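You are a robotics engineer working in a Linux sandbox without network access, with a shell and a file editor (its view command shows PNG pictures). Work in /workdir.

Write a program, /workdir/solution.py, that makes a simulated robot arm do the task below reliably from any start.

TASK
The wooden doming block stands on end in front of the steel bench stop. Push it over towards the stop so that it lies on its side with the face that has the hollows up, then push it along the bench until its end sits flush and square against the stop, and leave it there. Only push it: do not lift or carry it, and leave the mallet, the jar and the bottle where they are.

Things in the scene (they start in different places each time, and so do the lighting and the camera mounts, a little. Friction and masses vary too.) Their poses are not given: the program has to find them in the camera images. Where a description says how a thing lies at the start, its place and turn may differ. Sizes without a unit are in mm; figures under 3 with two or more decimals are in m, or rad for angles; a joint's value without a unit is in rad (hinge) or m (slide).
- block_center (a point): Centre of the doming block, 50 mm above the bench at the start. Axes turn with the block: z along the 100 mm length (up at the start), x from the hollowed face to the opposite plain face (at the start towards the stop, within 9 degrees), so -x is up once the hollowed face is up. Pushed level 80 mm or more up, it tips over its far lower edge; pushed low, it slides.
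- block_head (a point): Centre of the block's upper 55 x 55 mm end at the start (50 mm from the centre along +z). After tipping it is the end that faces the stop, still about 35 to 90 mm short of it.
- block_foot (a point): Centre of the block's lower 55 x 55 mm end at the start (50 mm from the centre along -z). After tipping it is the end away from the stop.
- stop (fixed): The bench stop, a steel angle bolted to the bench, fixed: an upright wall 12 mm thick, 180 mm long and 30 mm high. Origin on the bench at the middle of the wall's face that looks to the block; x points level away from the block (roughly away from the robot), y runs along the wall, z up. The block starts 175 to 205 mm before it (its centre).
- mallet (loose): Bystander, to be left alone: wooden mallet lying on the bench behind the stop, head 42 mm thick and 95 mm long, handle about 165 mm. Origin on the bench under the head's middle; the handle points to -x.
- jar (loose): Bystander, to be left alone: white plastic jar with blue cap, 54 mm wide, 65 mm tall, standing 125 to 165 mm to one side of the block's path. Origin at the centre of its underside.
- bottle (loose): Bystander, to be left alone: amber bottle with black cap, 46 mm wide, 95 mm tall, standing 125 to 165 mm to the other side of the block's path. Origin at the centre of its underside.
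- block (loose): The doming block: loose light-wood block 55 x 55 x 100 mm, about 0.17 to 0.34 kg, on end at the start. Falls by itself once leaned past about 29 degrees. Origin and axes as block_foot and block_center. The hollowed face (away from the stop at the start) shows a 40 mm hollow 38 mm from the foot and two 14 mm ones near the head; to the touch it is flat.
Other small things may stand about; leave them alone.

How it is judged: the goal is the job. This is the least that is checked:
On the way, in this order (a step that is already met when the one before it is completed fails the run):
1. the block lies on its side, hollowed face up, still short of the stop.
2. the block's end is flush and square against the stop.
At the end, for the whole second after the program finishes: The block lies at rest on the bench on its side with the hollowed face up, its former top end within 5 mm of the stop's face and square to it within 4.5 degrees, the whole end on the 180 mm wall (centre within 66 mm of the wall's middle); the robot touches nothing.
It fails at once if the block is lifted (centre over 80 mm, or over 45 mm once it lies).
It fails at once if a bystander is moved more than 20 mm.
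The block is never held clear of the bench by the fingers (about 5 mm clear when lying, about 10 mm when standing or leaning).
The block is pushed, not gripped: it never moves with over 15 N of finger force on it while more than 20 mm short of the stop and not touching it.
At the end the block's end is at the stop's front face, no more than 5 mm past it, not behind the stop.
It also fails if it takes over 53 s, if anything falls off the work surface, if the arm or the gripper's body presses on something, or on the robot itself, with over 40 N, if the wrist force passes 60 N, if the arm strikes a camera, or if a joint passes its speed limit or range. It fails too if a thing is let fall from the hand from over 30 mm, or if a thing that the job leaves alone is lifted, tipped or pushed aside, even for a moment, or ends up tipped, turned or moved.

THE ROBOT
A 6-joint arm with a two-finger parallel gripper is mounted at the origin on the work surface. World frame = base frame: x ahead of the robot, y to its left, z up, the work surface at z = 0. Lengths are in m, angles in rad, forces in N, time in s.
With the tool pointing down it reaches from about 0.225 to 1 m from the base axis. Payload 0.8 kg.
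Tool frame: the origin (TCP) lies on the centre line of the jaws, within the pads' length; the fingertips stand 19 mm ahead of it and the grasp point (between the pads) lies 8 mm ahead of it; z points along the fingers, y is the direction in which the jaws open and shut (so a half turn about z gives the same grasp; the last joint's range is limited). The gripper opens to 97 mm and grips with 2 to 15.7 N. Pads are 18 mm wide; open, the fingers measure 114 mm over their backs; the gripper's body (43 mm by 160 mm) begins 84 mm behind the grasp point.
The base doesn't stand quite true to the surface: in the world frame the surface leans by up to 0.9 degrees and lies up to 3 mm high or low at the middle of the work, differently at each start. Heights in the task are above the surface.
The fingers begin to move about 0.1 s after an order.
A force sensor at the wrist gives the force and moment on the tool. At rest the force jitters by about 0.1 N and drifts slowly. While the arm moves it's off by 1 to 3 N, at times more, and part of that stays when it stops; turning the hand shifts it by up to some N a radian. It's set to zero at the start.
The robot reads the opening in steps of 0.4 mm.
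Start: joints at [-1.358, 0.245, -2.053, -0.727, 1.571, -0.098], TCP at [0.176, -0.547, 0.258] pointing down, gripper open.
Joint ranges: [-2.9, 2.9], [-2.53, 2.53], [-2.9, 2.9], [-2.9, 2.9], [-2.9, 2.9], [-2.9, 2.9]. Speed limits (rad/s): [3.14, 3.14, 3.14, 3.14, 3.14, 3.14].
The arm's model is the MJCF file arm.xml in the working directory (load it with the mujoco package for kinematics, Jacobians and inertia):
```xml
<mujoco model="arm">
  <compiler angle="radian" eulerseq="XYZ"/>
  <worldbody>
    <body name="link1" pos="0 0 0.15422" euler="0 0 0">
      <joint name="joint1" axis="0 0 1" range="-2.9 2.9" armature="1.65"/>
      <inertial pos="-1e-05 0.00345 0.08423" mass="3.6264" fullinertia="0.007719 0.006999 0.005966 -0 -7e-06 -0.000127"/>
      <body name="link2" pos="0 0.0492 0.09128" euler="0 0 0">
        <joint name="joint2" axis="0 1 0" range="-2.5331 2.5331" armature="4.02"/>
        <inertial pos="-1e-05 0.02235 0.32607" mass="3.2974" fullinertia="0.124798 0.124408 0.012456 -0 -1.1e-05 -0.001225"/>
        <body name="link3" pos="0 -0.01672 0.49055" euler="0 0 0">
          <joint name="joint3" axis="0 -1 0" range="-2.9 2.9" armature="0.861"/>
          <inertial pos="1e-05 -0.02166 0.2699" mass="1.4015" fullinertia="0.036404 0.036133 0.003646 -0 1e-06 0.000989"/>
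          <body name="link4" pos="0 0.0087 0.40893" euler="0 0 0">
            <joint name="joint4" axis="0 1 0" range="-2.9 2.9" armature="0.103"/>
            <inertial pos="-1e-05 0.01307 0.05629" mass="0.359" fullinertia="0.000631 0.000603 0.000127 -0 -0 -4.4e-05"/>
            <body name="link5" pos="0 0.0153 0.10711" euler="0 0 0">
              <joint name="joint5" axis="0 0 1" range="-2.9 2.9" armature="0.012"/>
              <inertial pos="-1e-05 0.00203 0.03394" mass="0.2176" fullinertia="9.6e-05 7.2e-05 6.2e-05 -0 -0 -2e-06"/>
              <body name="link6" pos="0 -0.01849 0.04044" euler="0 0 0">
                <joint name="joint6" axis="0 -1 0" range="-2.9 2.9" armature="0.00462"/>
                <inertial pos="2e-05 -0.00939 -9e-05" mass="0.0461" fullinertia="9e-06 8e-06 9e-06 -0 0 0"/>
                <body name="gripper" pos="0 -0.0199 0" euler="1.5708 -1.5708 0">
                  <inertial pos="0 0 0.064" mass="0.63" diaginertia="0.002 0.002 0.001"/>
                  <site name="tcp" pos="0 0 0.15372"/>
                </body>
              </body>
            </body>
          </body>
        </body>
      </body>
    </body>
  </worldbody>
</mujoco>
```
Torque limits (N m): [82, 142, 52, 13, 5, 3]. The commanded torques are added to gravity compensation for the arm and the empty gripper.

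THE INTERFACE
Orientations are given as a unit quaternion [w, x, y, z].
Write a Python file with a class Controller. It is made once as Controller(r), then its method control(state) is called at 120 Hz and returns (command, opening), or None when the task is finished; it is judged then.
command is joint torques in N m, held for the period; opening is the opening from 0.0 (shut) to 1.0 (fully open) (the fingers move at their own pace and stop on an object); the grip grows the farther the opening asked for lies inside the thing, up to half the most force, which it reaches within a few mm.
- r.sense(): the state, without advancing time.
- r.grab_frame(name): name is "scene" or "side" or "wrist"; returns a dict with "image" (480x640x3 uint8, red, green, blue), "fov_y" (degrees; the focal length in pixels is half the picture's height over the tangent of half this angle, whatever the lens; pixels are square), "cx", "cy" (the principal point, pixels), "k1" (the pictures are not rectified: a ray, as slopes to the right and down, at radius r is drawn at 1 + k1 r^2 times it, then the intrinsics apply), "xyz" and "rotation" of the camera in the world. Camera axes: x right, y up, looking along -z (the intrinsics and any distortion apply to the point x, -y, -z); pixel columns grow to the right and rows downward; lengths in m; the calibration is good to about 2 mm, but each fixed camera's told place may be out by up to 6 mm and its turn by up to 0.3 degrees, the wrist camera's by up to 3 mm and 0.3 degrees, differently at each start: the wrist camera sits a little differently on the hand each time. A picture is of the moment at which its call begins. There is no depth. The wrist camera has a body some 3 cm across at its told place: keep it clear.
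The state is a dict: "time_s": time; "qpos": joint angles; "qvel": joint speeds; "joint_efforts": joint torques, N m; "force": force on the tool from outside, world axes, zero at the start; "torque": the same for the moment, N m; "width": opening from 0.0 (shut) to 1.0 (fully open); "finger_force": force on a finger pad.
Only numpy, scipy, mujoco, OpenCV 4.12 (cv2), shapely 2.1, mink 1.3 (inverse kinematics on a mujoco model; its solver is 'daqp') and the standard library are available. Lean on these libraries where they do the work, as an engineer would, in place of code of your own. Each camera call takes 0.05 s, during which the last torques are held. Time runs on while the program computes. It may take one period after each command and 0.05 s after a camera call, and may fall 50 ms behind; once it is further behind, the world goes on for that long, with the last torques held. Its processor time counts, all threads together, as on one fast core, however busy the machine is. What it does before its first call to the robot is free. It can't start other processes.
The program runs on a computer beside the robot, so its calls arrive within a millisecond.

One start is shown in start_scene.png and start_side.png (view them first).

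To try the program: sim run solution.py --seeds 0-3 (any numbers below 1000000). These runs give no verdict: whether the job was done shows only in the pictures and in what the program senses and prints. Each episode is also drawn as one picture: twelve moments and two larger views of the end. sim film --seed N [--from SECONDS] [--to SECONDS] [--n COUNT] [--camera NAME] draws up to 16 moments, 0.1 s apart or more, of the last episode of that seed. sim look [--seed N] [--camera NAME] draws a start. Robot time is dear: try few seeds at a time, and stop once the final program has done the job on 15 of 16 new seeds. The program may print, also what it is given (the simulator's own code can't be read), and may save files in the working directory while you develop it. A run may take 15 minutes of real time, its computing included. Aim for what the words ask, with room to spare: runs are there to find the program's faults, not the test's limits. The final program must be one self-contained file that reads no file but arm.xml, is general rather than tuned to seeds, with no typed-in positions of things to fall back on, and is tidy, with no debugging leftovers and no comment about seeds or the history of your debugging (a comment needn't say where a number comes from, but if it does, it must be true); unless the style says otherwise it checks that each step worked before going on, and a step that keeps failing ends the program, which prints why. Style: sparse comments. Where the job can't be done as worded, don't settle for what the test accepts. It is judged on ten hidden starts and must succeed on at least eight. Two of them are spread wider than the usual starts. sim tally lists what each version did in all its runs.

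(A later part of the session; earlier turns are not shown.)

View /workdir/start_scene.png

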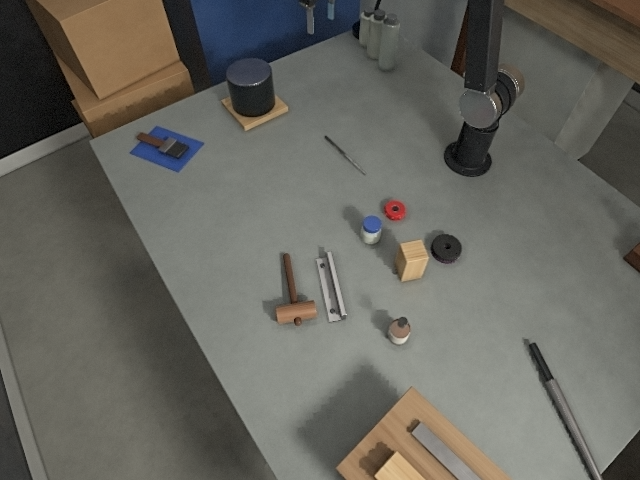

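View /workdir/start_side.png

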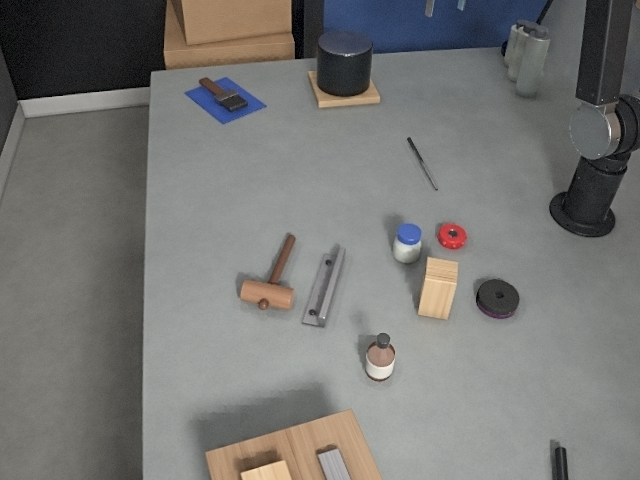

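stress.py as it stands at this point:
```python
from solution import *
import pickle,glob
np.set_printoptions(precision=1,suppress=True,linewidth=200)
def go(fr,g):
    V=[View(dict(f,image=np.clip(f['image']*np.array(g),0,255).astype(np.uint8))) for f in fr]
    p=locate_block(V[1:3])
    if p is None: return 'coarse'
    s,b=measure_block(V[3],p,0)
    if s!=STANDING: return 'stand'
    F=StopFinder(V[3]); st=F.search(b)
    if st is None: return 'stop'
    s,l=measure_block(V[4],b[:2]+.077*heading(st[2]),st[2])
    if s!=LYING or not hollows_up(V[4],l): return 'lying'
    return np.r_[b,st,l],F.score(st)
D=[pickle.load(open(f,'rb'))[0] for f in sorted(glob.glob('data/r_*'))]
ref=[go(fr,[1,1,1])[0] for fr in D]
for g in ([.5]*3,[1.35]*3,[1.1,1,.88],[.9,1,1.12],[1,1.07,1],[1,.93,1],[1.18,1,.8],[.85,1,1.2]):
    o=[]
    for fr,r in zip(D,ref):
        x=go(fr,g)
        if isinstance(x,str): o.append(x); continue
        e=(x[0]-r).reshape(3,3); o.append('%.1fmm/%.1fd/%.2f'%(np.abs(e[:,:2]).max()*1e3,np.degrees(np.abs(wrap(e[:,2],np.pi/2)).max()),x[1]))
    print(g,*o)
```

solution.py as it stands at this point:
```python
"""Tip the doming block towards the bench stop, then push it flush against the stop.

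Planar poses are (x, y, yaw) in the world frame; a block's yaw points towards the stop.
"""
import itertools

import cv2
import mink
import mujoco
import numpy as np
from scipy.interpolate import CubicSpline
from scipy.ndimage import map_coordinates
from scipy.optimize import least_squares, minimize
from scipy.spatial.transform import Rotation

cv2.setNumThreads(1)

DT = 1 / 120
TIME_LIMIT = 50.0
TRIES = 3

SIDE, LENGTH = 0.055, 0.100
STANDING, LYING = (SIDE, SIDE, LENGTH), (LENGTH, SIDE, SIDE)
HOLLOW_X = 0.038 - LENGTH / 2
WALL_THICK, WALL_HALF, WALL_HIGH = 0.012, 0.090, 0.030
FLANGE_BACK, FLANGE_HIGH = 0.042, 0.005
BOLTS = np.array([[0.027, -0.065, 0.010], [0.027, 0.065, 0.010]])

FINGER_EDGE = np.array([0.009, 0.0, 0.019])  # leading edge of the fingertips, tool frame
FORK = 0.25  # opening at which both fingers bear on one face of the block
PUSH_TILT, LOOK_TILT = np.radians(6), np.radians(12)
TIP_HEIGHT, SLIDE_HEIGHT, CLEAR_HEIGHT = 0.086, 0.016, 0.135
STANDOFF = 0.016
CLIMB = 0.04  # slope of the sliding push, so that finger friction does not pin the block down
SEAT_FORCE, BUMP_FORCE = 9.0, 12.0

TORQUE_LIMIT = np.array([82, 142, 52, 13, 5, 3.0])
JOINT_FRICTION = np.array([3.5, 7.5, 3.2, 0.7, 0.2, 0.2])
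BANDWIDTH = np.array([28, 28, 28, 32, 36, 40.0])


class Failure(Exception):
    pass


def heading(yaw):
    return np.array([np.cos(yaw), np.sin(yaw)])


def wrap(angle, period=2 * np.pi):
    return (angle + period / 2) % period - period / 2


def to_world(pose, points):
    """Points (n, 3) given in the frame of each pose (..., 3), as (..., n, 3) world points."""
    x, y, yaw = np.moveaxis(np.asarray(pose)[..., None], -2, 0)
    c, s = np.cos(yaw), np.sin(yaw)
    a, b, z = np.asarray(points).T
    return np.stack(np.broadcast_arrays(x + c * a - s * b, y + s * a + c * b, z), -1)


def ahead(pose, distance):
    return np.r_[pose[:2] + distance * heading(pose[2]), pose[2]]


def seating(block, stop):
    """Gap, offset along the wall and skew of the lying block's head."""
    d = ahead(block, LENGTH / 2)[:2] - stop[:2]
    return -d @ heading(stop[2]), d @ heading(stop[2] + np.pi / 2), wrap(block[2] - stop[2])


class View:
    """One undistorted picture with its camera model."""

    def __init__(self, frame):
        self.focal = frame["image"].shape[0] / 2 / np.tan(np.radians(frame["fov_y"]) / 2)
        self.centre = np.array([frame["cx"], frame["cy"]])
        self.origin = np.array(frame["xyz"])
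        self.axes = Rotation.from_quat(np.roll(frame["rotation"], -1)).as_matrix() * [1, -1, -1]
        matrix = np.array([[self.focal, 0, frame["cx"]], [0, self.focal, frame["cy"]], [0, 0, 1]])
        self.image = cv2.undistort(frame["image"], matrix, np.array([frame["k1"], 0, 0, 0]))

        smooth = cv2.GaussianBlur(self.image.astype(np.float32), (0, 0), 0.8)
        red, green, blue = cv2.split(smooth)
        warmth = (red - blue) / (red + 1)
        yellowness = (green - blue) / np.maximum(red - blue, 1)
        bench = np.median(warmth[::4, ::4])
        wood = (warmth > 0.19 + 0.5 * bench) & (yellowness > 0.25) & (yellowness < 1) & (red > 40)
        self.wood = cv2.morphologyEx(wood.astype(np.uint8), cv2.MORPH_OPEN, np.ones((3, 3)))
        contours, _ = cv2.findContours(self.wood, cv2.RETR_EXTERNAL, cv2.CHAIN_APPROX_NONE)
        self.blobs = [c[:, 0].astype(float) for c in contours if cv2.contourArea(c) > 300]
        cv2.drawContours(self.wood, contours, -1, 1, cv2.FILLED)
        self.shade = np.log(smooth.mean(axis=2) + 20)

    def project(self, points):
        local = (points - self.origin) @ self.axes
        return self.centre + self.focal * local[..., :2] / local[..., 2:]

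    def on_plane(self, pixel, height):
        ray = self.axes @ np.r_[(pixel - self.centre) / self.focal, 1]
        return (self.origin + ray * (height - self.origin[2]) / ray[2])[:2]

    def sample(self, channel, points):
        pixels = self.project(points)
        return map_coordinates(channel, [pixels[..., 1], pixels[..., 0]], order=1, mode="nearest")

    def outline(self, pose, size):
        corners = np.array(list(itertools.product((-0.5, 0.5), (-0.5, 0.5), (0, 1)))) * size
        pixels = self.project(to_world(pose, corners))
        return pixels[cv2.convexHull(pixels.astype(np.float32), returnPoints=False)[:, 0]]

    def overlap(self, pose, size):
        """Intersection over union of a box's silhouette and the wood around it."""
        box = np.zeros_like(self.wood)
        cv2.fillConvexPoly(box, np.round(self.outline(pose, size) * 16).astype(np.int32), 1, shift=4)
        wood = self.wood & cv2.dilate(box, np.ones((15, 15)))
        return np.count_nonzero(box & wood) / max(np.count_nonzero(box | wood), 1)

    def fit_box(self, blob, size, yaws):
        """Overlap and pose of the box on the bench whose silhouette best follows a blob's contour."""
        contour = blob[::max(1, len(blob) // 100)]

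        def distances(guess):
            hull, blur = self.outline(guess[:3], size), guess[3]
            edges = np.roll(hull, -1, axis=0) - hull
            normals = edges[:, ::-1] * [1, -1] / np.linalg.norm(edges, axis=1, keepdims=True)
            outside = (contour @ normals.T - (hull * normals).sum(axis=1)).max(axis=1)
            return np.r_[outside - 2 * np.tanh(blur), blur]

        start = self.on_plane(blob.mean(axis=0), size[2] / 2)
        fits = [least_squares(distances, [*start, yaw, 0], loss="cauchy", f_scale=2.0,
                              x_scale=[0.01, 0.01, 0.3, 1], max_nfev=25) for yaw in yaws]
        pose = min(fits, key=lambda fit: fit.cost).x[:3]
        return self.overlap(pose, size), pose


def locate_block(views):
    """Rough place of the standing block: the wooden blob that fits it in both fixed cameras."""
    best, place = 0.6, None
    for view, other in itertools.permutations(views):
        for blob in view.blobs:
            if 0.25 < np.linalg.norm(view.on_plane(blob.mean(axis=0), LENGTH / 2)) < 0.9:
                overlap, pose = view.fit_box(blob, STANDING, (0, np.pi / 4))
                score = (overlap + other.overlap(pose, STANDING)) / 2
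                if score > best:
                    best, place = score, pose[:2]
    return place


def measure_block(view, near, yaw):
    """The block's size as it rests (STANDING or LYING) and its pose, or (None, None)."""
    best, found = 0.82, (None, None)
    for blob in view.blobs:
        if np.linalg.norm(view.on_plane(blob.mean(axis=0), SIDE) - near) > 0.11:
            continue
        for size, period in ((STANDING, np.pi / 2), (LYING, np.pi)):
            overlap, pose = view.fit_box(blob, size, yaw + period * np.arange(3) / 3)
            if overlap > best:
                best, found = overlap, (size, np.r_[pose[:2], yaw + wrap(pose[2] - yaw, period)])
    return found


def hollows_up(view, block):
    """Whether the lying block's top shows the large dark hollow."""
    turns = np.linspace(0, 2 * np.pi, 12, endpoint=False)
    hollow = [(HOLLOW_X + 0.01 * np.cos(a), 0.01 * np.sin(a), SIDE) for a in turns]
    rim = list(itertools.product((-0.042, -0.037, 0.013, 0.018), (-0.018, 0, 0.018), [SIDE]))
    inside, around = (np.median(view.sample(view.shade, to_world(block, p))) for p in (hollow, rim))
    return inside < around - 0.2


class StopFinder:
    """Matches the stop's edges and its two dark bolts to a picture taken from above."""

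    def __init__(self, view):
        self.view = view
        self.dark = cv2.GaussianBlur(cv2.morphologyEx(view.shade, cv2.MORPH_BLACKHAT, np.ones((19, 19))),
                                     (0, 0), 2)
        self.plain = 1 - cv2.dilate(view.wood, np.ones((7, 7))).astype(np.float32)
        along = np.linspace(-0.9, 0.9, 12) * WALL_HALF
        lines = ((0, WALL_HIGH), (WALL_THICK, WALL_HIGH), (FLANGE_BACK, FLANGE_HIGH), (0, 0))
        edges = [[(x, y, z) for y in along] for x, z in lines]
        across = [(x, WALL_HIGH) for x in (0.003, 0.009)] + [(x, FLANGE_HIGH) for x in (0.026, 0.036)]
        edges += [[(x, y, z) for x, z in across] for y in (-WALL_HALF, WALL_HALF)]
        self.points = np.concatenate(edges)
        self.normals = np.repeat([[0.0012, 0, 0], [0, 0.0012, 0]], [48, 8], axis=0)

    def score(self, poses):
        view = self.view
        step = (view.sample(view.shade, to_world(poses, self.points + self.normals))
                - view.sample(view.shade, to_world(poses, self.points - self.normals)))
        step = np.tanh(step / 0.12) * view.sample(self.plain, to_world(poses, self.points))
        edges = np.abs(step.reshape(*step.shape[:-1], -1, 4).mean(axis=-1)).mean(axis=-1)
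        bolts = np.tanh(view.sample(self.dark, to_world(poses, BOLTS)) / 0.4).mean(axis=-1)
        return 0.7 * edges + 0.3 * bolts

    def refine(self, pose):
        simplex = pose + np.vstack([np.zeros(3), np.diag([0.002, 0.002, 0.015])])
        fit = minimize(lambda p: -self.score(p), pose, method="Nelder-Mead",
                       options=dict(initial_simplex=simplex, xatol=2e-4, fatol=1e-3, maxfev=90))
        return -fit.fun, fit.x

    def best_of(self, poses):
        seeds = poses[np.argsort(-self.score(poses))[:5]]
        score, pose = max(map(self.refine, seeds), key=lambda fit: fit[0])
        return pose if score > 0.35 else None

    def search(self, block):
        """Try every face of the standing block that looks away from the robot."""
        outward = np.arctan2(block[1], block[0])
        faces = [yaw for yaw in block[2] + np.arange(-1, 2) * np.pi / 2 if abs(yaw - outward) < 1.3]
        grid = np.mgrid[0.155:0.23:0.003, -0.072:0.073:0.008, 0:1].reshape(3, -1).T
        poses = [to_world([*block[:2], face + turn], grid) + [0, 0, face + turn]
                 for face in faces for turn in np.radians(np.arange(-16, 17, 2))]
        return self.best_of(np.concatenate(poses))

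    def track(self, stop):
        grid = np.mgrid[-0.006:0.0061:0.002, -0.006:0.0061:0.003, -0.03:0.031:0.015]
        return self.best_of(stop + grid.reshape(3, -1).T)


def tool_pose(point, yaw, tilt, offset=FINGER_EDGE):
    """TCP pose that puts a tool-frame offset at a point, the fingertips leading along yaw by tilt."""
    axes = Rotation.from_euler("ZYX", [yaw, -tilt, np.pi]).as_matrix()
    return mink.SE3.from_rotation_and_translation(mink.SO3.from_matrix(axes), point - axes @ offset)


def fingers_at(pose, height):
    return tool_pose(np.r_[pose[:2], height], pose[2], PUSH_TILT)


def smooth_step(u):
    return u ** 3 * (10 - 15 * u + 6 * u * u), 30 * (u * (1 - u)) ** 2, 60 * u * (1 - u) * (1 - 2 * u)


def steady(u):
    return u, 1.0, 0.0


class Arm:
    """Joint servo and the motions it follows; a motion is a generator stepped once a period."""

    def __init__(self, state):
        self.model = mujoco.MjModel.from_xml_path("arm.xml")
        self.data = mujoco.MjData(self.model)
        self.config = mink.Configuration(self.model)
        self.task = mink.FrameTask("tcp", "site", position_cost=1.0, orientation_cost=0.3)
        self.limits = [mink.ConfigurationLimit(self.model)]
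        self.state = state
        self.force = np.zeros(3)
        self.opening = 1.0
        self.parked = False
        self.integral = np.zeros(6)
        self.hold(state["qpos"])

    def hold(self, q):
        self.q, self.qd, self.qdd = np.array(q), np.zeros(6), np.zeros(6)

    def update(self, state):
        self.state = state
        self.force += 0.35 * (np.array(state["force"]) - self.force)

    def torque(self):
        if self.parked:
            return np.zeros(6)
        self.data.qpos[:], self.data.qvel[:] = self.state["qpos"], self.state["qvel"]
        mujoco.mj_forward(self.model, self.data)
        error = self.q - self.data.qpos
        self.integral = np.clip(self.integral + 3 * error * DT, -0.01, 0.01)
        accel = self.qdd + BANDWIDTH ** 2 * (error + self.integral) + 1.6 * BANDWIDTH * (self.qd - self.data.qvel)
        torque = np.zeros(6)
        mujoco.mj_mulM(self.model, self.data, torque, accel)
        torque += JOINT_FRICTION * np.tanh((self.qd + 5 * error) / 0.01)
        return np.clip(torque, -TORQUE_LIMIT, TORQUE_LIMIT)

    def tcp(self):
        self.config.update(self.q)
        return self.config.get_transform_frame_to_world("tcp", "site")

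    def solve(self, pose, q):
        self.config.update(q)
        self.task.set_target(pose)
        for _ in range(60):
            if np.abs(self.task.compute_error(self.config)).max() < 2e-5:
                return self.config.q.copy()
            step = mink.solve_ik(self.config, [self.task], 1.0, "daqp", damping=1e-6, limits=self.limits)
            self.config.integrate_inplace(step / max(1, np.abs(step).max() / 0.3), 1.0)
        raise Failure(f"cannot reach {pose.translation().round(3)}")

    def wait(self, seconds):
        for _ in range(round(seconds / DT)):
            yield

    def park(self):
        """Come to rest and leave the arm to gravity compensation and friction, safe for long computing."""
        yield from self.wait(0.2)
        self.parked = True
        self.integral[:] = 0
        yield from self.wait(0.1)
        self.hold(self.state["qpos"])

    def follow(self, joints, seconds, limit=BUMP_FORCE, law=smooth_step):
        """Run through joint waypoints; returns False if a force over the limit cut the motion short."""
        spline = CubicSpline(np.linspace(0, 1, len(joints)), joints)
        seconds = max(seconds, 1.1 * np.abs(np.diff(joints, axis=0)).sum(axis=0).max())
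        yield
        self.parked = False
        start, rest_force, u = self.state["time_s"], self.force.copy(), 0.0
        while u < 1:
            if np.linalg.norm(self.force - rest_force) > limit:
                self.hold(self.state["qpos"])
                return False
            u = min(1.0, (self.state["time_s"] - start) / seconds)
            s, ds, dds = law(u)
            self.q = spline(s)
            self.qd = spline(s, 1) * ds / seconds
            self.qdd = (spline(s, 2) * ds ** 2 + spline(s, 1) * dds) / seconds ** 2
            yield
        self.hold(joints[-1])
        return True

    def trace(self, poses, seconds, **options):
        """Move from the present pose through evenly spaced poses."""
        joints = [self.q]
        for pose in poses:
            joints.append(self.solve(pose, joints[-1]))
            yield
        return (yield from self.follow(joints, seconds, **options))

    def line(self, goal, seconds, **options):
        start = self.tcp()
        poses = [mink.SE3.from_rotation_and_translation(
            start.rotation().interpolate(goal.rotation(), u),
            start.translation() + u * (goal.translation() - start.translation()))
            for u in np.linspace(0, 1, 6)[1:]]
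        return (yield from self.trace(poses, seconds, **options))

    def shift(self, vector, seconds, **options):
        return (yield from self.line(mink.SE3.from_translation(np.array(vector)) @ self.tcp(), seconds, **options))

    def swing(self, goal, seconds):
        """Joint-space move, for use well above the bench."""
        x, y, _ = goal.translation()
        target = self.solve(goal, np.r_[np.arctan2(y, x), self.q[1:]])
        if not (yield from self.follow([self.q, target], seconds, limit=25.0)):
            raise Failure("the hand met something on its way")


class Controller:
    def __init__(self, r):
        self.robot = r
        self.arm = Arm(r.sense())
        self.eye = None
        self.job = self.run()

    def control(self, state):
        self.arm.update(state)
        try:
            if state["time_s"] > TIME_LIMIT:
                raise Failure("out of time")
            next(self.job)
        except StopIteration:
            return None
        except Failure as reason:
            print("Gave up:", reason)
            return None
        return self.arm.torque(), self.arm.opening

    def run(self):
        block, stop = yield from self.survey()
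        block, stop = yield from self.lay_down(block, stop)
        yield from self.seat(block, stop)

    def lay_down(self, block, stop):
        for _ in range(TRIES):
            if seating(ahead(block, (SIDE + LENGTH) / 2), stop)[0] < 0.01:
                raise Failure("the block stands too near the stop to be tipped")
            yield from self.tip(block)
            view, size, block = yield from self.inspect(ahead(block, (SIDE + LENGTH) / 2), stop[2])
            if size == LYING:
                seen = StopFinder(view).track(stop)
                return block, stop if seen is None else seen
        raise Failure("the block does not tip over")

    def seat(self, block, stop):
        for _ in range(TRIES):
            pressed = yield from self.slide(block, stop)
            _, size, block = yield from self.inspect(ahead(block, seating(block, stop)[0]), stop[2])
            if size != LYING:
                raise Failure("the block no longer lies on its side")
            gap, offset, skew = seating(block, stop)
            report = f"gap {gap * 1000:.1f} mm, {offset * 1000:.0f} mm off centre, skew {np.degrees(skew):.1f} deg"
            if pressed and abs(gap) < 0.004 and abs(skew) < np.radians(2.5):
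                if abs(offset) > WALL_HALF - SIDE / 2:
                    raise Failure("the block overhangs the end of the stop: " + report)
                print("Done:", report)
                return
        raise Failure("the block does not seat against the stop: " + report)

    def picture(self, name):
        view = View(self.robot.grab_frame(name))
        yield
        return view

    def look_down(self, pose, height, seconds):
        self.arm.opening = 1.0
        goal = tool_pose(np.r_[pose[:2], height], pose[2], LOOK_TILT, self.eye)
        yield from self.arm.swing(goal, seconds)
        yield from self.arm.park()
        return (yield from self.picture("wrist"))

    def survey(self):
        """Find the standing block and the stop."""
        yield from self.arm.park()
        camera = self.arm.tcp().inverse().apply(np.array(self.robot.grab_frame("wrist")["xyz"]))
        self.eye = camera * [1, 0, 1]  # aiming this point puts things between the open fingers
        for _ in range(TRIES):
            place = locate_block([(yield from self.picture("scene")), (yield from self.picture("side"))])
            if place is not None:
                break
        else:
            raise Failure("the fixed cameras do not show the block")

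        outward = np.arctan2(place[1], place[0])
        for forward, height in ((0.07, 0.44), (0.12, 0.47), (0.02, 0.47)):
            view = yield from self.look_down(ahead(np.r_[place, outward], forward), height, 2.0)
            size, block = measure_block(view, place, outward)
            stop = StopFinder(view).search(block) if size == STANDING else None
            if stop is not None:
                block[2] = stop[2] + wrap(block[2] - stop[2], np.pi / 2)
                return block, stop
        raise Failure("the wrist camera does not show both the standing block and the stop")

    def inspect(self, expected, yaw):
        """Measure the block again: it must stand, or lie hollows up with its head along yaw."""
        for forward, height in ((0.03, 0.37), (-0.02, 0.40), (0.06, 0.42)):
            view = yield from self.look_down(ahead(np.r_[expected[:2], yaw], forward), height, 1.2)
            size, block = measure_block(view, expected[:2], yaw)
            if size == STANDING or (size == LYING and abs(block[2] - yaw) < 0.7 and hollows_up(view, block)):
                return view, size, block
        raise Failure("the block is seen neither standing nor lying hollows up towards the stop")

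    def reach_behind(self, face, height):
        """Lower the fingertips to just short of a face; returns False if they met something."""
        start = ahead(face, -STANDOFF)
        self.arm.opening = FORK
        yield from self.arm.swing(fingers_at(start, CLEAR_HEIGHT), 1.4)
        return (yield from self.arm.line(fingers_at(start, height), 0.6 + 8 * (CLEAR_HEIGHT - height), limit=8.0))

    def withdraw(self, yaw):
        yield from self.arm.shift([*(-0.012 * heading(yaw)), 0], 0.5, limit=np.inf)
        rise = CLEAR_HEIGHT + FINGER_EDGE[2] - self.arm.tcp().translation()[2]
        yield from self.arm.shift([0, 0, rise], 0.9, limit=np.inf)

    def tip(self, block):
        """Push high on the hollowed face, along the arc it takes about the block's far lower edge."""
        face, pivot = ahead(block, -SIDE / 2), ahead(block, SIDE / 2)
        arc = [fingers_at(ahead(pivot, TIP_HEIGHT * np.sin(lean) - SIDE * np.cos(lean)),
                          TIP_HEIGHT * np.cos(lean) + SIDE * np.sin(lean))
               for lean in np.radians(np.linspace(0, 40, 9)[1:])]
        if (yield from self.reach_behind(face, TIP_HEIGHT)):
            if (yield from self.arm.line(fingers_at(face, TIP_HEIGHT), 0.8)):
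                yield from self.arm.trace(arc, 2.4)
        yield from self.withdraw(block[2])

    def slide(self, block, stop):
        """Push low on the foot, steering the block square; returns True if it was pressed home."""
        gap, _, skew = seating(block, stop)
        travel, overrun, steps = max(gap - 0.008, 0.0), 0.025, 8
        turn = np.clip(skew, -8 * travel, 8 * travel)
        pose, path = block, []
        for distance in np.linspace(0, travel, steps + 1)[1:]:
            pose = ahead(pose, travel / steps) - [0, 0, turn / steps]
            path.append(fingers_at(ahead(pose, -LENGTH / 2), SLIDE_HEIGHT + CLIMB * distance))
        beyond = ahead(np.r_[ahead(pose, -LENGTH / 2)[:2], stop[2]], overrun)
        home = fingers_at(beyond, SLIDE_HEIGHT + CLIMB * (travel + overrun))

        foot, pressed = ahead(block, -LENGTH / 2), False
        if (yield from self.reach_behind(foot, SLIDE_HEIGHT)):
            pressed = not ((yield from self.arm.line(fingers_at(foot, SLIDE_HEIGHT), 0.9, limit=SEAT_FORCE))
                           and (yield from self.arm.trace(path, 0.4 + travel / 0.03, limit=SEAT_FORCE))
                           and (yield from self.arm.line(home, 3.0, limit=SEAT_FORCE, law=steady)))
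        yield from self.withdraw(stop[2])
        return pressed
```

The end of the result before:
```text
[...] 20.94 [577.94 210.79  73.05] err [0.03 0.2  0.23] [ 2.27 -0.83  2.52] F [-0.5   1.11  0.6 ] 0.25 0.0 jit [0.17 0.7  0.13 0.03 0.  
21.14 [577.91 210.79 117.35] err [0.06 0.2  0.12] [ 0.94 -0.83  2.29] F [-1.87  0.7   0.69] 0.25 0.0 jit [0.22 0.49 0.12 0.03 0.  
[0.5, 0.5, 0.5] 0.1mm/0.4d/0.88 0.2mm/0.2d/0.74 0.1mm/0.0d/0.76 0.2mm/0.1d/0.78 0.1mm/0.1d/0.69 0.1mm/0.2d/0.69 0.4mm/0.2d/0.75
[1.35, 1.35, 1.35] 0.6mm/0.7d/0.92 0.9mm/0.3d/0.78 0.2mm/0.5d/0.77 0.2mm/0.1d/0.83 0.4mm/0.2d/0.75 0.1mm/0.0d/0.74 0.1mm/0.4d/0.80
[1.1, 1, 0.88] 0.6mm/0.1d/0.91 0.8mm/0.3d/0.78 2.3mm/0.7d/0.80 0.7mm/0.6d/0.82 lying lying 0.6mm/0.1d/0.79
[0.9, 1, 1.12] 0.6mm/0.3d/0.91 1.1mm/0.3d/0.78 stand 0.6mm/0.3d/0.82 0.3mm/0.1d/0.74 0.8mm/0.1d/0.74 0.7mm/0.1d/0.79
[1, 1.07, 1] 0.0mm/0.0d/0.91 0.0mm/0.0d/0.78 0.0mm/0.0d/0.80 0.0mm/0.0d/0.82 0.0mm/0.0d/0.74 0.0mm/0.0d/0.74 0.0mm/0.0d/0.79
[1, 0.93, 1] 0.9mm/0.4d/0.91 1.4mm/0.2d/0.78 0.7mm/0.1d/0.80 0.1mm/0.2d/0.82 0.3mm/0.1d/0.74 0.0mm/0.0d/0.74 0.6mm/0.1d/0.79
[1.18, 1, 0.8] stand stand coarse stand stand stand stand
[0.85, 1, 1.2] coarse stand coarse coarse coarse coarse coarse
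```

```bash
cd /workdir; python - <<'E'
s=open('solution.py').read()
def R(a,b):
    global s
    assert s.count(a)==1,a
    s=s.replace(a,b)
R("red, green, blue = cv2.split(smooth)\n","bench = np.median(smooth[120:360:4, 160:480:4], axis=(0, 1))\n        red, green, blue = cv2.split(smooth * (bench.mean() / bench))\n")
R("        bench = np.median(warmth[::4, ::4])\n","")
R("wood = (warmth > 0.19 + 0.5 * bench) & (yellowness > 0.25) & (yellowness < 1) & (red > 40)","wood = (warmth > 0.18) & (yellowness > 0.22) & (yellowness < 1) & (red > 30)")
R("score > 0.35","score > 0.56")
R("SEAT_FORCE, BUMP_FORCE = 9.0, 12.0","SLIDE_SPEED = 0.014\nSEAT_FORCE, BUMP_FORCE = 10.0, 12.0")
a=s.index("    def slide(")
s=s[:a]+'''    def slide(self, block, stop):
        """Push low on the foot, steering the block square; returns True if it was pressed home."""
        gap, _, skew = seating(block, stop)
        bend = max(gap - 0.008, 0.001)
        turn = np.clip(skew, -8 * bend, 8 * bend)
        marks, step = np.linspace(-STANDOFF, max(gap, 0) + 0.02, 21, retstep=True)
        pose, path = ahead(block, -STANDOFF), []
        for mark in marks[1:]:
            pose = ahead(np.r_[pose[:2], block[2] - turn * np.clip(mark / bend, 0, 1)], step)
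            path.append(fingers_at(ahead(pose, -LENGTH / 2), SLIDE_HEIGHT + CLIMB * (mark + STANDOFF)))

        pressed = False
        if (yield from self.reach_behind(ahead(block, -LENGTH / 2), SLIDE_HEIGHT)):
            pressed = not (yield from self.arm.trace(path, np.ptp(marks) / SLIDE_SPEED, limit=SEAT_FORCE, law=steady))
        yield from self.withdraw(stop[2])
        return pressed
'''
R("0.086, 0.016, 0.135","0.086, 0.015, 0.135")
open('solution.py','w').write(s)
E
python stress.py; python chk.py $(ls data/r_* | tail -6)
```

```text
[0.5, 0.5, 0.5] 0.1mm/0.2d/0.88 0.0mm/0.0d/0.74 0.1mm/0.1d/0.76 0.1mm/0.0d/0.78 0.1mm/0.2d/0.69 0.1mm/0.0d/0.69 0.1mm/0.2d/0.75
[1.35, 1.35, 1.35] 0.6mm/0.7d/0.92 0.9mm/0.1d/0.78 0.4mm/0.7d/0.77 0.3mm/0.1d/0.83 0.5mm/0.3d/0.75 0.1mm/0.1d/0.74 0.1mm/0.5d/0.80
[1.1, 1, 0.88] 0.0mm/0.0d/0.91 0.0mm/0.1d/0.78 0.0mm/0.1d/0.80 0.0mm/0.0d/0.82 0.1mm/0.1d/0.74 0.0mm/0.3d/0.74 0.3mm/0.2d/0.79
[0.9, 1, 1.12] 0.0mm/0.1d/0.91 0.0mm/0.0d/0.78 0.0mm/0.0d/0.80 0.0mm/0.0d/0.82 0.0mm/0.0d/0.74 0.0mm/0.0d/0.74 0.1mm/0.1d/0.79
[1, 1.07, 1] 0.0mm/0.0d/0.91 0.0mm/0.0d/0.78 0.0mm/0.0d/0.80 0.0mm/0.0d/0.82 0.0mm/0.0d/0.74 0.0mm/0.0d/0.74 0.0mm/0.0d/0.79
[1, 0.93, 1] 0.0mm/0.0d/0.91 0.0mm/0.0d/0.78 0.0mm/0.0d/0.80 0.0mm/0.0d/0.82 0.0mm/0.0d/0.74 0.0mm/0.0d/0.74 0.0mm/0.1d/0.79
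[1.18, 1, 0.8] 0.0mm/0.1d/0.91 0.1mm/0.0d/0.78 0.1mm/0.1d/0.79 0.0mm/0.0d/0.82 0.0mm/0.1d/0.74 0.0mm/0.1d/0.74 0.3mm/0.3d/0.79
[0.85, 1, 1.2] 0.1mm/0.2d/0.91 0.0mm/0.0d/0.78 0.0mm/0.0d/0.80 0.0mm/0.0d/0.82 0.1mm/0.1d/0.74 0.1mm/0.0d/0.74 0.1mm/0.0d/0.79
391736.pkl coarse [0.95 0.95 0.61 0.56] stop 0.78 alt 0.58 hollow [-0.6 -0.6] slideF 7.5 fingerF 4.1
392101.pkl coarse [0.89 0.88 0.52 0.44] stop 0.80 alt 0.51 hollow [-0.55 -0.53] slideF 6.0 fingerF 4.2
392484.pkl coarse [0.92 0.91 0.6  0.48] stop 0.82 alt 0.54 hollow [-0.56 -0.56] slideF 4.9 fingerF 4.1
392744.pkl coarse [0.93 0.93 0.56 0.5 ] stop 0.74 alt 0.48 hollow [-0.49 -0.48] slideF 3.4 fingerF 4.4
407443.pkl coarse [0.83 0.81 0.54 0.42] stop 0.74 alt 0.48 hollow [-0.52 -0.51] slideF 3.3 fingerF 5.2
407640.pkl coarse [0.89 0.87 0.56 0.5 ] stop 0.79 alt 0.46 hollow [-0.52 -0.53] slideF 2.5 fingerF 4.3
```

```bash
cd /workdir; sim run solution.py --seeds 1000-1003
```

```text
seed 1000: ran (25.5 s, 0.53 s of it while the program computed)
  peaks (forces smoothed over 0.04 s; joint_speed as a share of its limit): {'wrist_N': 11.96, 'joint_speed': 0.34}
  printed:
    Done: gap 1.2 mm, -6 mm off centre, skew -0.1 deg
seed 1001: ran (26.91 s, 0.69 s of it while the program computed)
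  peaks (forces smoothed over 0.04 s; joint_speed as a share of its limit): {'wrist_N': 9.44, 'joint_speed': 0.42}
  printed:
    Done: gap -2.6 mm, -29 mm off centre, skew 0.3 deg
seed 1002: ran (26.0 s, 0.53 s of it while the program computed)
  peaks (forces smoothed over 0.04 s; joint_speed as a share of its limit): {'wrist_N': 9.88, 'joint_speed': 0.34}
  printed:
    Done: gap -0.1 mm, -13 mm off centre, skew -0.4 deg
seed 1003: ran (25.16 s, 0.67 s of it while the program computed)
  peaks (forces smoothed over 0.04 s; joint_speed as a share of its limit): {'wrist_N': 9.23, 'joint_speed': 0.28}
  printed:
    Done: gap -1.4 mm, 14 mm off centre, skew -0.3 deg
seed 1000 drawn, picture: /workdir/pics/film_12_1000.png
seed 1001 drawn, picture: /workdir/pics/film_12_1001.png
seed 1002 drawn, picture: /workdir/pics/film_12_1002.png
seed 1003 drawn, picture: /workdir/pics/film_12_1003.png
4 run
```

View /workdir/pics/film_12_1001.png

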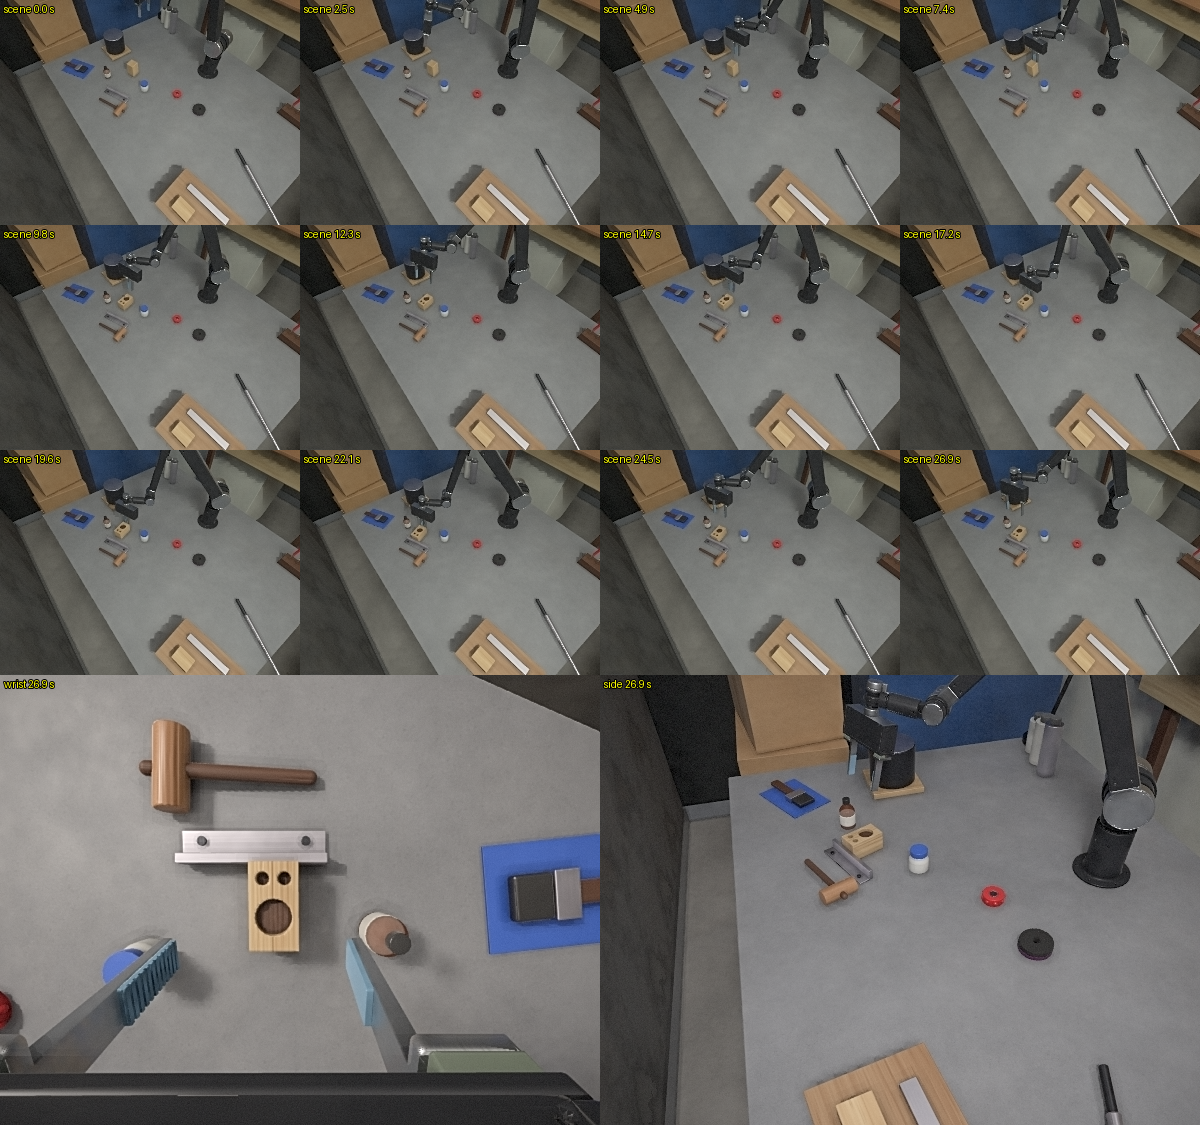

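```bash
cd /workdir; python - <<'E'
s=open('solution.py').read()
def R(a,b):
    global s
    assert s.count(a)==1,a
    s=s.replace(a,b)
R('''        """Try every face of the standing block that looks away from the robot."""
        outward = np.arctan2(block[1], block[0])
        faces = [yaw for yaw in block[2] + np.arange(-1, 2) * np.pi / 2 if abs(yaw - outward) < 1.3]
''','''        """Look before each face of the standing block except the one towards the robot."""
        faces = block[2] + np.arange(-1, 2) * np.pi / 2
''')
R('''        outward = np.arctan2(place[1], place[0])
        for forward, height in ((0.07, 0.44), (0.12, 0.47), (0.02, 0.47)):
            view = yield from self.look_down(ahead(np.r_[place, outward], forward), height, 2.0)
            size, block = measure_block(view, place, outward)
''','''        for forward, height, yaw in ((0.07, 0.44, 0.0), (0.05, 0.47, 0.5), (0.05, 0.47, -0.5)):
            view = yield from self.look_down(ahead(np.r_[place, yaw], forward), height, 2.0)
            size, block = measure_block(view, place, 0.0)
''')
R("pressed and abs(gap) < 0.004","pressed and -0.005 < gap < 0.004")
open('solution.py','w').write(s)
E
python stress.py | head -2; sim run solution.py --seeds 2000-2007 | grep -v drawn
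```

```text
[0.5, 0.5, 0.5] 0.1mm/0.2d/0.88 0.0mm/0.0d/0.74 0.1mm/0.1d/0.76 0.1mm/0.0d/0.78 0.1mm/0.2d/0.69 0.1mm/0.0d/0.69 0.1mm/0.2d/0.75
[1.35, 1.35, 1.35] 0.6mm/0.7d/0.92 0.9mm/0.1d/0.78 0.4mm/0.7d/0.77 0.3mm/0.1d/0.83 0.5mm/0.3d/0.75 0.1mm/0.1d/0.74 0.1mm/0.5d/0.80
seed 2000: ran (25.53 s, 0.8 s of it while the program computed)
  peaks (forces smoothed over 0.04 s; joint_speed as a share of its limit): {'wrist_N': 12.42, 'joint_speed': 0.4}
  printed:
    Done: gap 0.5 mm, -15 mm off centre, skew 0.0 deg
seed 2001: ran (26.24 s, 0.82 s of it while the program computed)
  peaks (forces smoothed over 0.04 s; joint_speed as a share of its limit): {'wrist_N': 9.18, 'joint_speed': 0.32}
  printed:
    Done: gap -1.9 mm, 0 mm off centre, skew -0.3 deg
seed 2002: ran (25.49 s, 0.78 s of it while the program computed)
  peaks (forces smoothed over 0.04 s; joint_speed as a share of its limit): {'wrist_N': 9.23, 'joint_speed': 0.54}
  printed:
    Done: gap -0.3 mm, -30 mm off centre, skew -0.7 deg
seed 2003: ran (24.92 s, 0.8 s of it while the program computed)
  peaks (forces smoothed over 0.04 s; joint_speed as a share of its limit): {'wrist_N': 10.92, 'joint_speed': 0.37}
  printed:
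    Done: gap -2.3 mm, -24 mm off centre, skew 0.1 deg
seed 2004: ran (25.62 s, 0.85 s of it while the program computed)
  peaks (forces smoothed over 0.04 s; joint_speed as a share of its limit): {'wrist_N': 9.04, 'joint_speed': 0.3}
  printed:
    Done: gap -0.9 mm, -22 mm off centre, skew 0.1 deg
seed 2005: ran (26.78 s, 0.72 s of it while the program computed)
  peaks (forces smoothed over 0.04 s; joint_speed as a share of its limit): {'wrist_N': 8.87, 'joint_speed': 0.38}
  printed:
    Done: gap 0.1 mm, 9 mm off centre, skew 0.6 deg
seed 2006: ran (26.33 s, 0.68 s of it while the program computed)
  peaks (forces smoothed over 0.04 s; joint_speed as a share of its limit): {'wrist_N': 11.86, 'joint_speed': 0.46}
  printed:
    Done: gap -1.7 mm, 17 mm off centre, skew -0.4 deg
seed 2007: ran (26.42 s, 0.78 s of it while the program computed)
  peaks (forces smoothed over 0.04 s; joint_speed as a share of its limit): {'wrist_N': 12.19, 'joint_speed': 0.39}
  printed:
    Done: gap -2.0 mm, -9 mm off centre, skew 0.1 deg
8 run
```

```bash
cd /workdir; sim run solution.py --seeds 2008-2015 | grep -v drawn
python - <<'E'
import cv2,glob,numpy as np
F=[cv2.imread(glob.glob('pics/film_*_%d.png'%s)[0]) for s in range(2000,2016)]
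W=[cv2.resize(f[675:1025,80:520],None,fx=.9,fy=.9,interpolation=cv2.INTER_AREA) for f in F]
cv2.imwrite('o.png',np.vstack([np.hstack(W[i:i+4]) for i in range(0,16,4)]))
T=[]
for f in F:
    a,b=f[20:225,0:300],f[470:675,900:1200]
    d=np.abs(cv2.GaussianBlur(a,(0,0),.7).astype(int)-cv2.GaussianBlur(b,(0,0),.7)).max(2)>22
    o=a.copy(); o[d]=(0.5*o[d]+[0,127,0]).astype(np.uint8)
    T.append(cv2.resize(o[20:170,50:250],None,fx=2,fy=2,interpolation=cv2.INTER_CUBIC))
cv2.imwrite('o2.png',np.vstack([np.hstack(T[i:i+4]) for i in range(0,16,4)]))
E
sim tally
```

View /workdir/o.png

View /workdir/o2.png

```text
seed 2008: ran (26.5 s, 0.8 s of it while the program computed)
  peaks (forces smoothed over 0.04 s; joint_speed as a share of its limit): {'wrist_N': 10.85, 'joint_speed': 0.44}
  printed:
    Done: gap -1.3 mm, 29 mm off centre, skew -0.6 deg
seed 2009: ran (26.35 s, 0.8 s of it while the program computed)
  peaks (forces smoothed over 0.04 s; joint_speed as a share of its limit): {'wrist_N': 10.57, 'joint_speed': 0.43}
  printed:
    Done: gap -1.9 mm, -24 mm off centre, skew -0.3 deg
seed 2010: ran (25.21 s, 0.78 s of it while the program computed)
  peaks (forces smoothed over 0.04 s; joint_speed as a share of its limit): {'wrist_N': 11.7, 'joint_speed': 0.41}
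  printed:
    Done: gap -0.6 mm, 11 mm off centre, skew 0.0 deg
seed 2011: ran (25.33 s, 0.76 s of it while the program computed)
  peaks (forces smoothed over 0.04 s; joint_speed as a share of its limit): {'wrist_N': 10.83, 'joint_speed': 0.3}
  printed:
    Done: gap -2.1 mm, 6 mm off centre, skew -0.3 deg
seed 2012: ran (25.08 s, 0.72 s of it while the program computed)
  peaks (forces smoothed over 0.04 s; joint_speed as a share of its limit): {'wrist_N': 10.07, 'joint_speed': 0.36}
  printed:
    Done: gap 0.7 mm, 13 mm off centre, skew -0.4 deg
seed 2013: ran (25.08 s, 0.79 s of it while the program computed)
  peaks (forces smoothed over 0.04 s; joint_speed as a share of its limit): {'wrist_N': 9.15, 'joint_speed': 0.32}
  printed:
    Done: gap -0.2 mm, 15 mm off centre, skew 0.3 deg
seed 2014: ran (24.96 s, 0.68 s of it while the program computed)
  peaks (forces smoothed over 0.04 s; joint_speed as a share of its limit): {'wrist_N': 9.94, 'joint_speed': 0.43}
  printed:
    Done: gap -0.9 mm, 31 mm off centre, skew -0.1 deg
seed 2015: ran (26.71 s, 0.74 s of it while the program computed)
  peaks (forces smoothed over 0.04 s; joint_speed as a share of its limit): {'wrist_N': 9.4, 'joint_speed': 0.33}
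  printed:
    Done: gap 0.7 mm, -6 mm off centre, skew 0.1 deg
8 run
version 1, probe.py: 1 runs, on seeds 0; peak wrist force 1 N, highest fall 0 mm, largest shift of a thing to be left alone 0 mm
version 2, dev.py: 1 runs, on seeds 0; peak wrist force 10 N, highest fall 1 mm, largest shift of a thing to be left alone 0 mm
version 3, dev.py: 6 runs, on seeds 12-17; peak wrist force 12 N, highest fall 2 mm, largest shift of a thing to be left alone 0 mm
version 4, solution.py: 4 runs, on seeds 1000-1003; peak wrist force 12 N, highest fall 1 mm, largest shift of a thing to be left alone 0 mm
version 5, solution.py as it stands: 16 runs, on seeds 2000-2015; peak wrist force 12 N, highest fall 2 mm, largest shift of a thing to be left alone 0 mm
```

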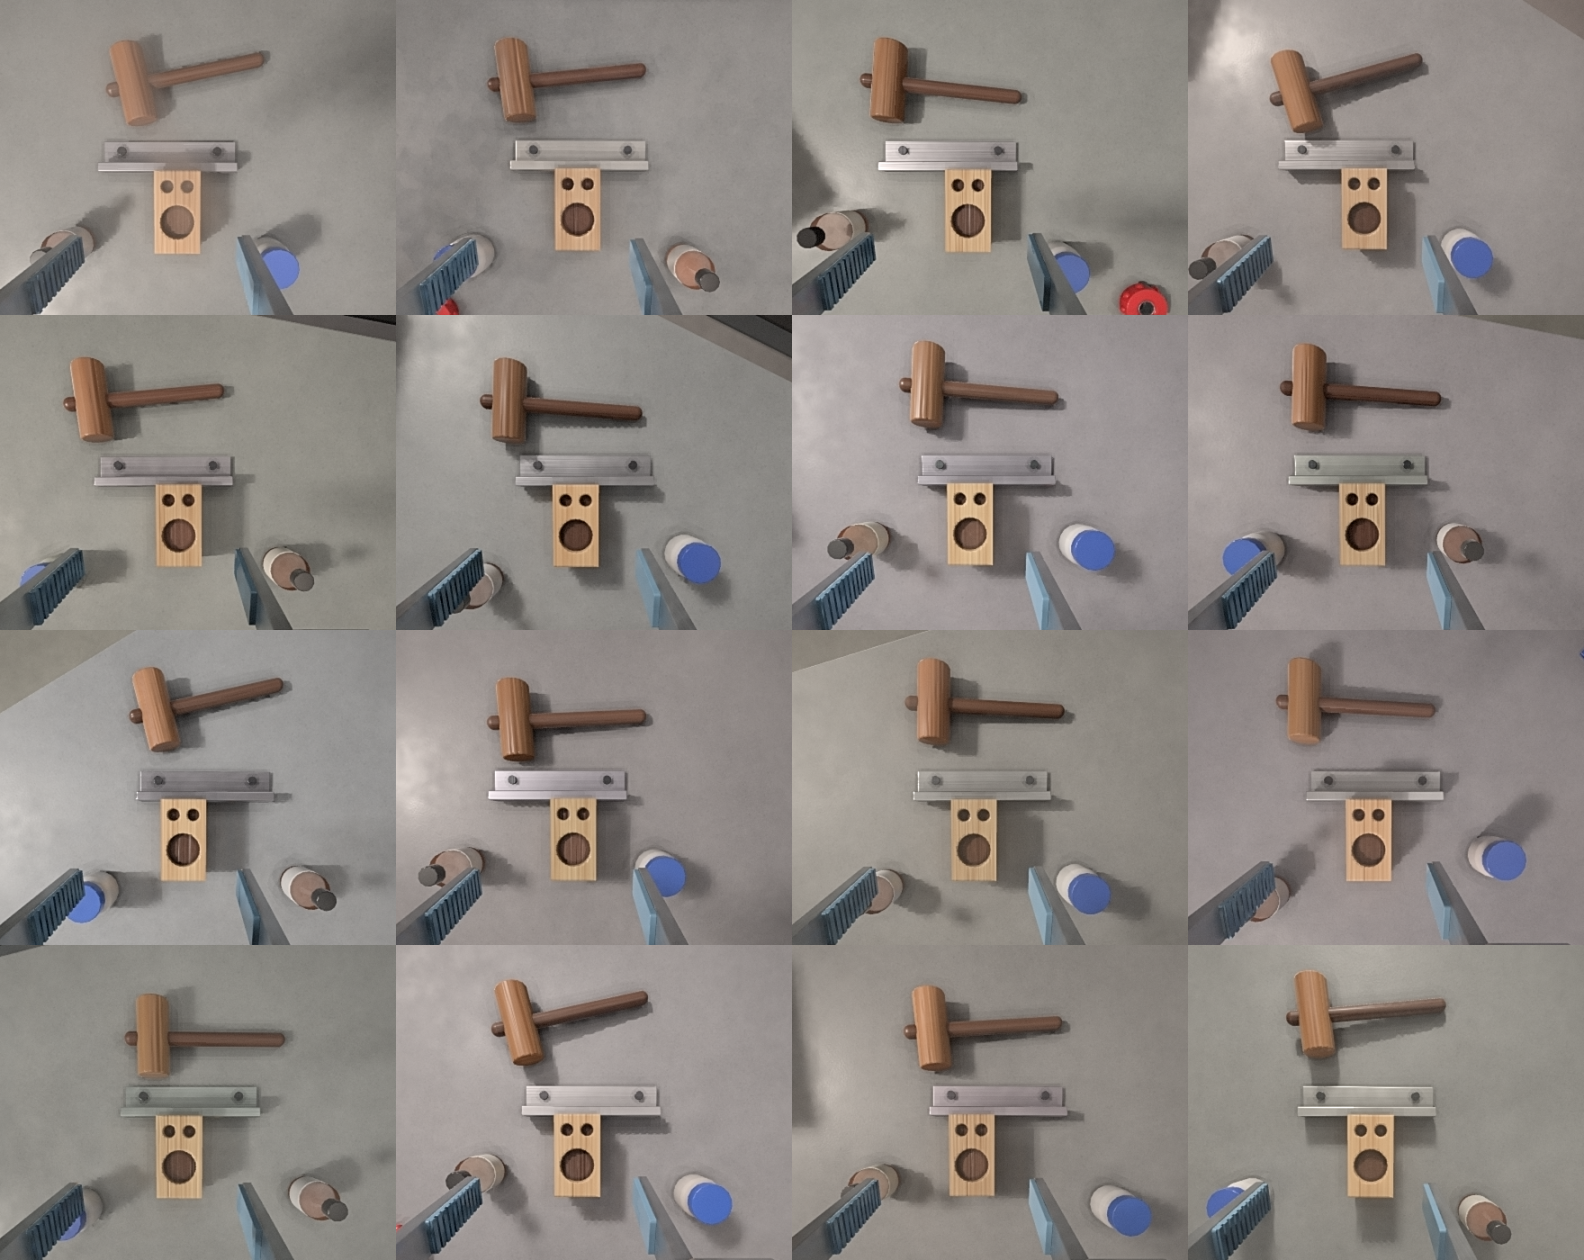

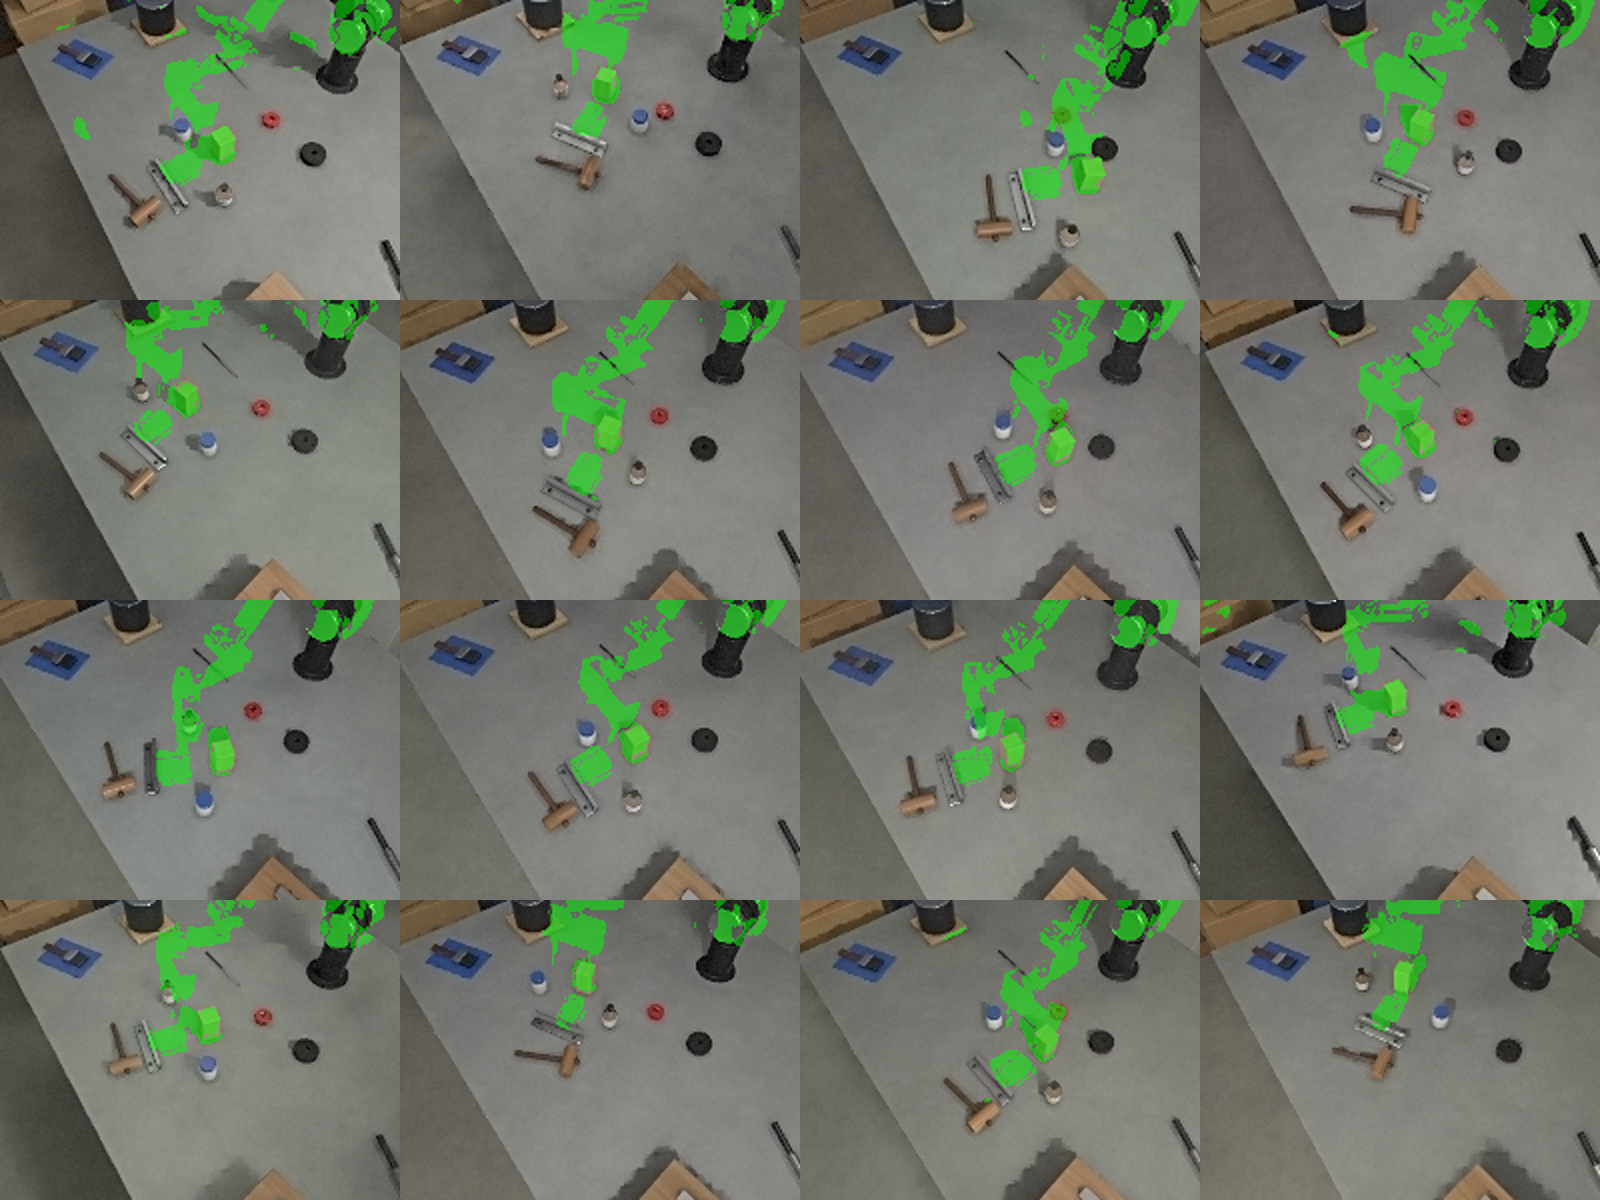

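```bash
cd /workdir; grep -n -i -E "print|seed|debug|open\(|pickle|#" solution.py; rm -rf data dev.py tail.py probe.py t0.py an.py chk.py stress.py meas.py show.py o.png o2.png __pycache__; ls
```

```text
29:FINGER_EDGE = np.array([0.009, 0.0, 0.019])  # leading edge of the fingertips, tool frame
30:FORK = 0.25  # opening at which both fingers bear on one face of the block
34:CLIMB = 0.04  # slope of the sliding push, so that finger friction does not pin the block down
205:        seeds = poses[np.argsort(-self.score(poses))[:5]]
206:        score, pose = max(map(self.refine, seeds), key=lambda fit: fit[0])
365:            print("Gave up:", reason)
396:                print("Done:", report)
416:        self.eye = camera * [1, 0, 1]  # aiming this point puts things between the open fingers
arm.xml
pics
solution.py
start_scene.png
start_side.png
```

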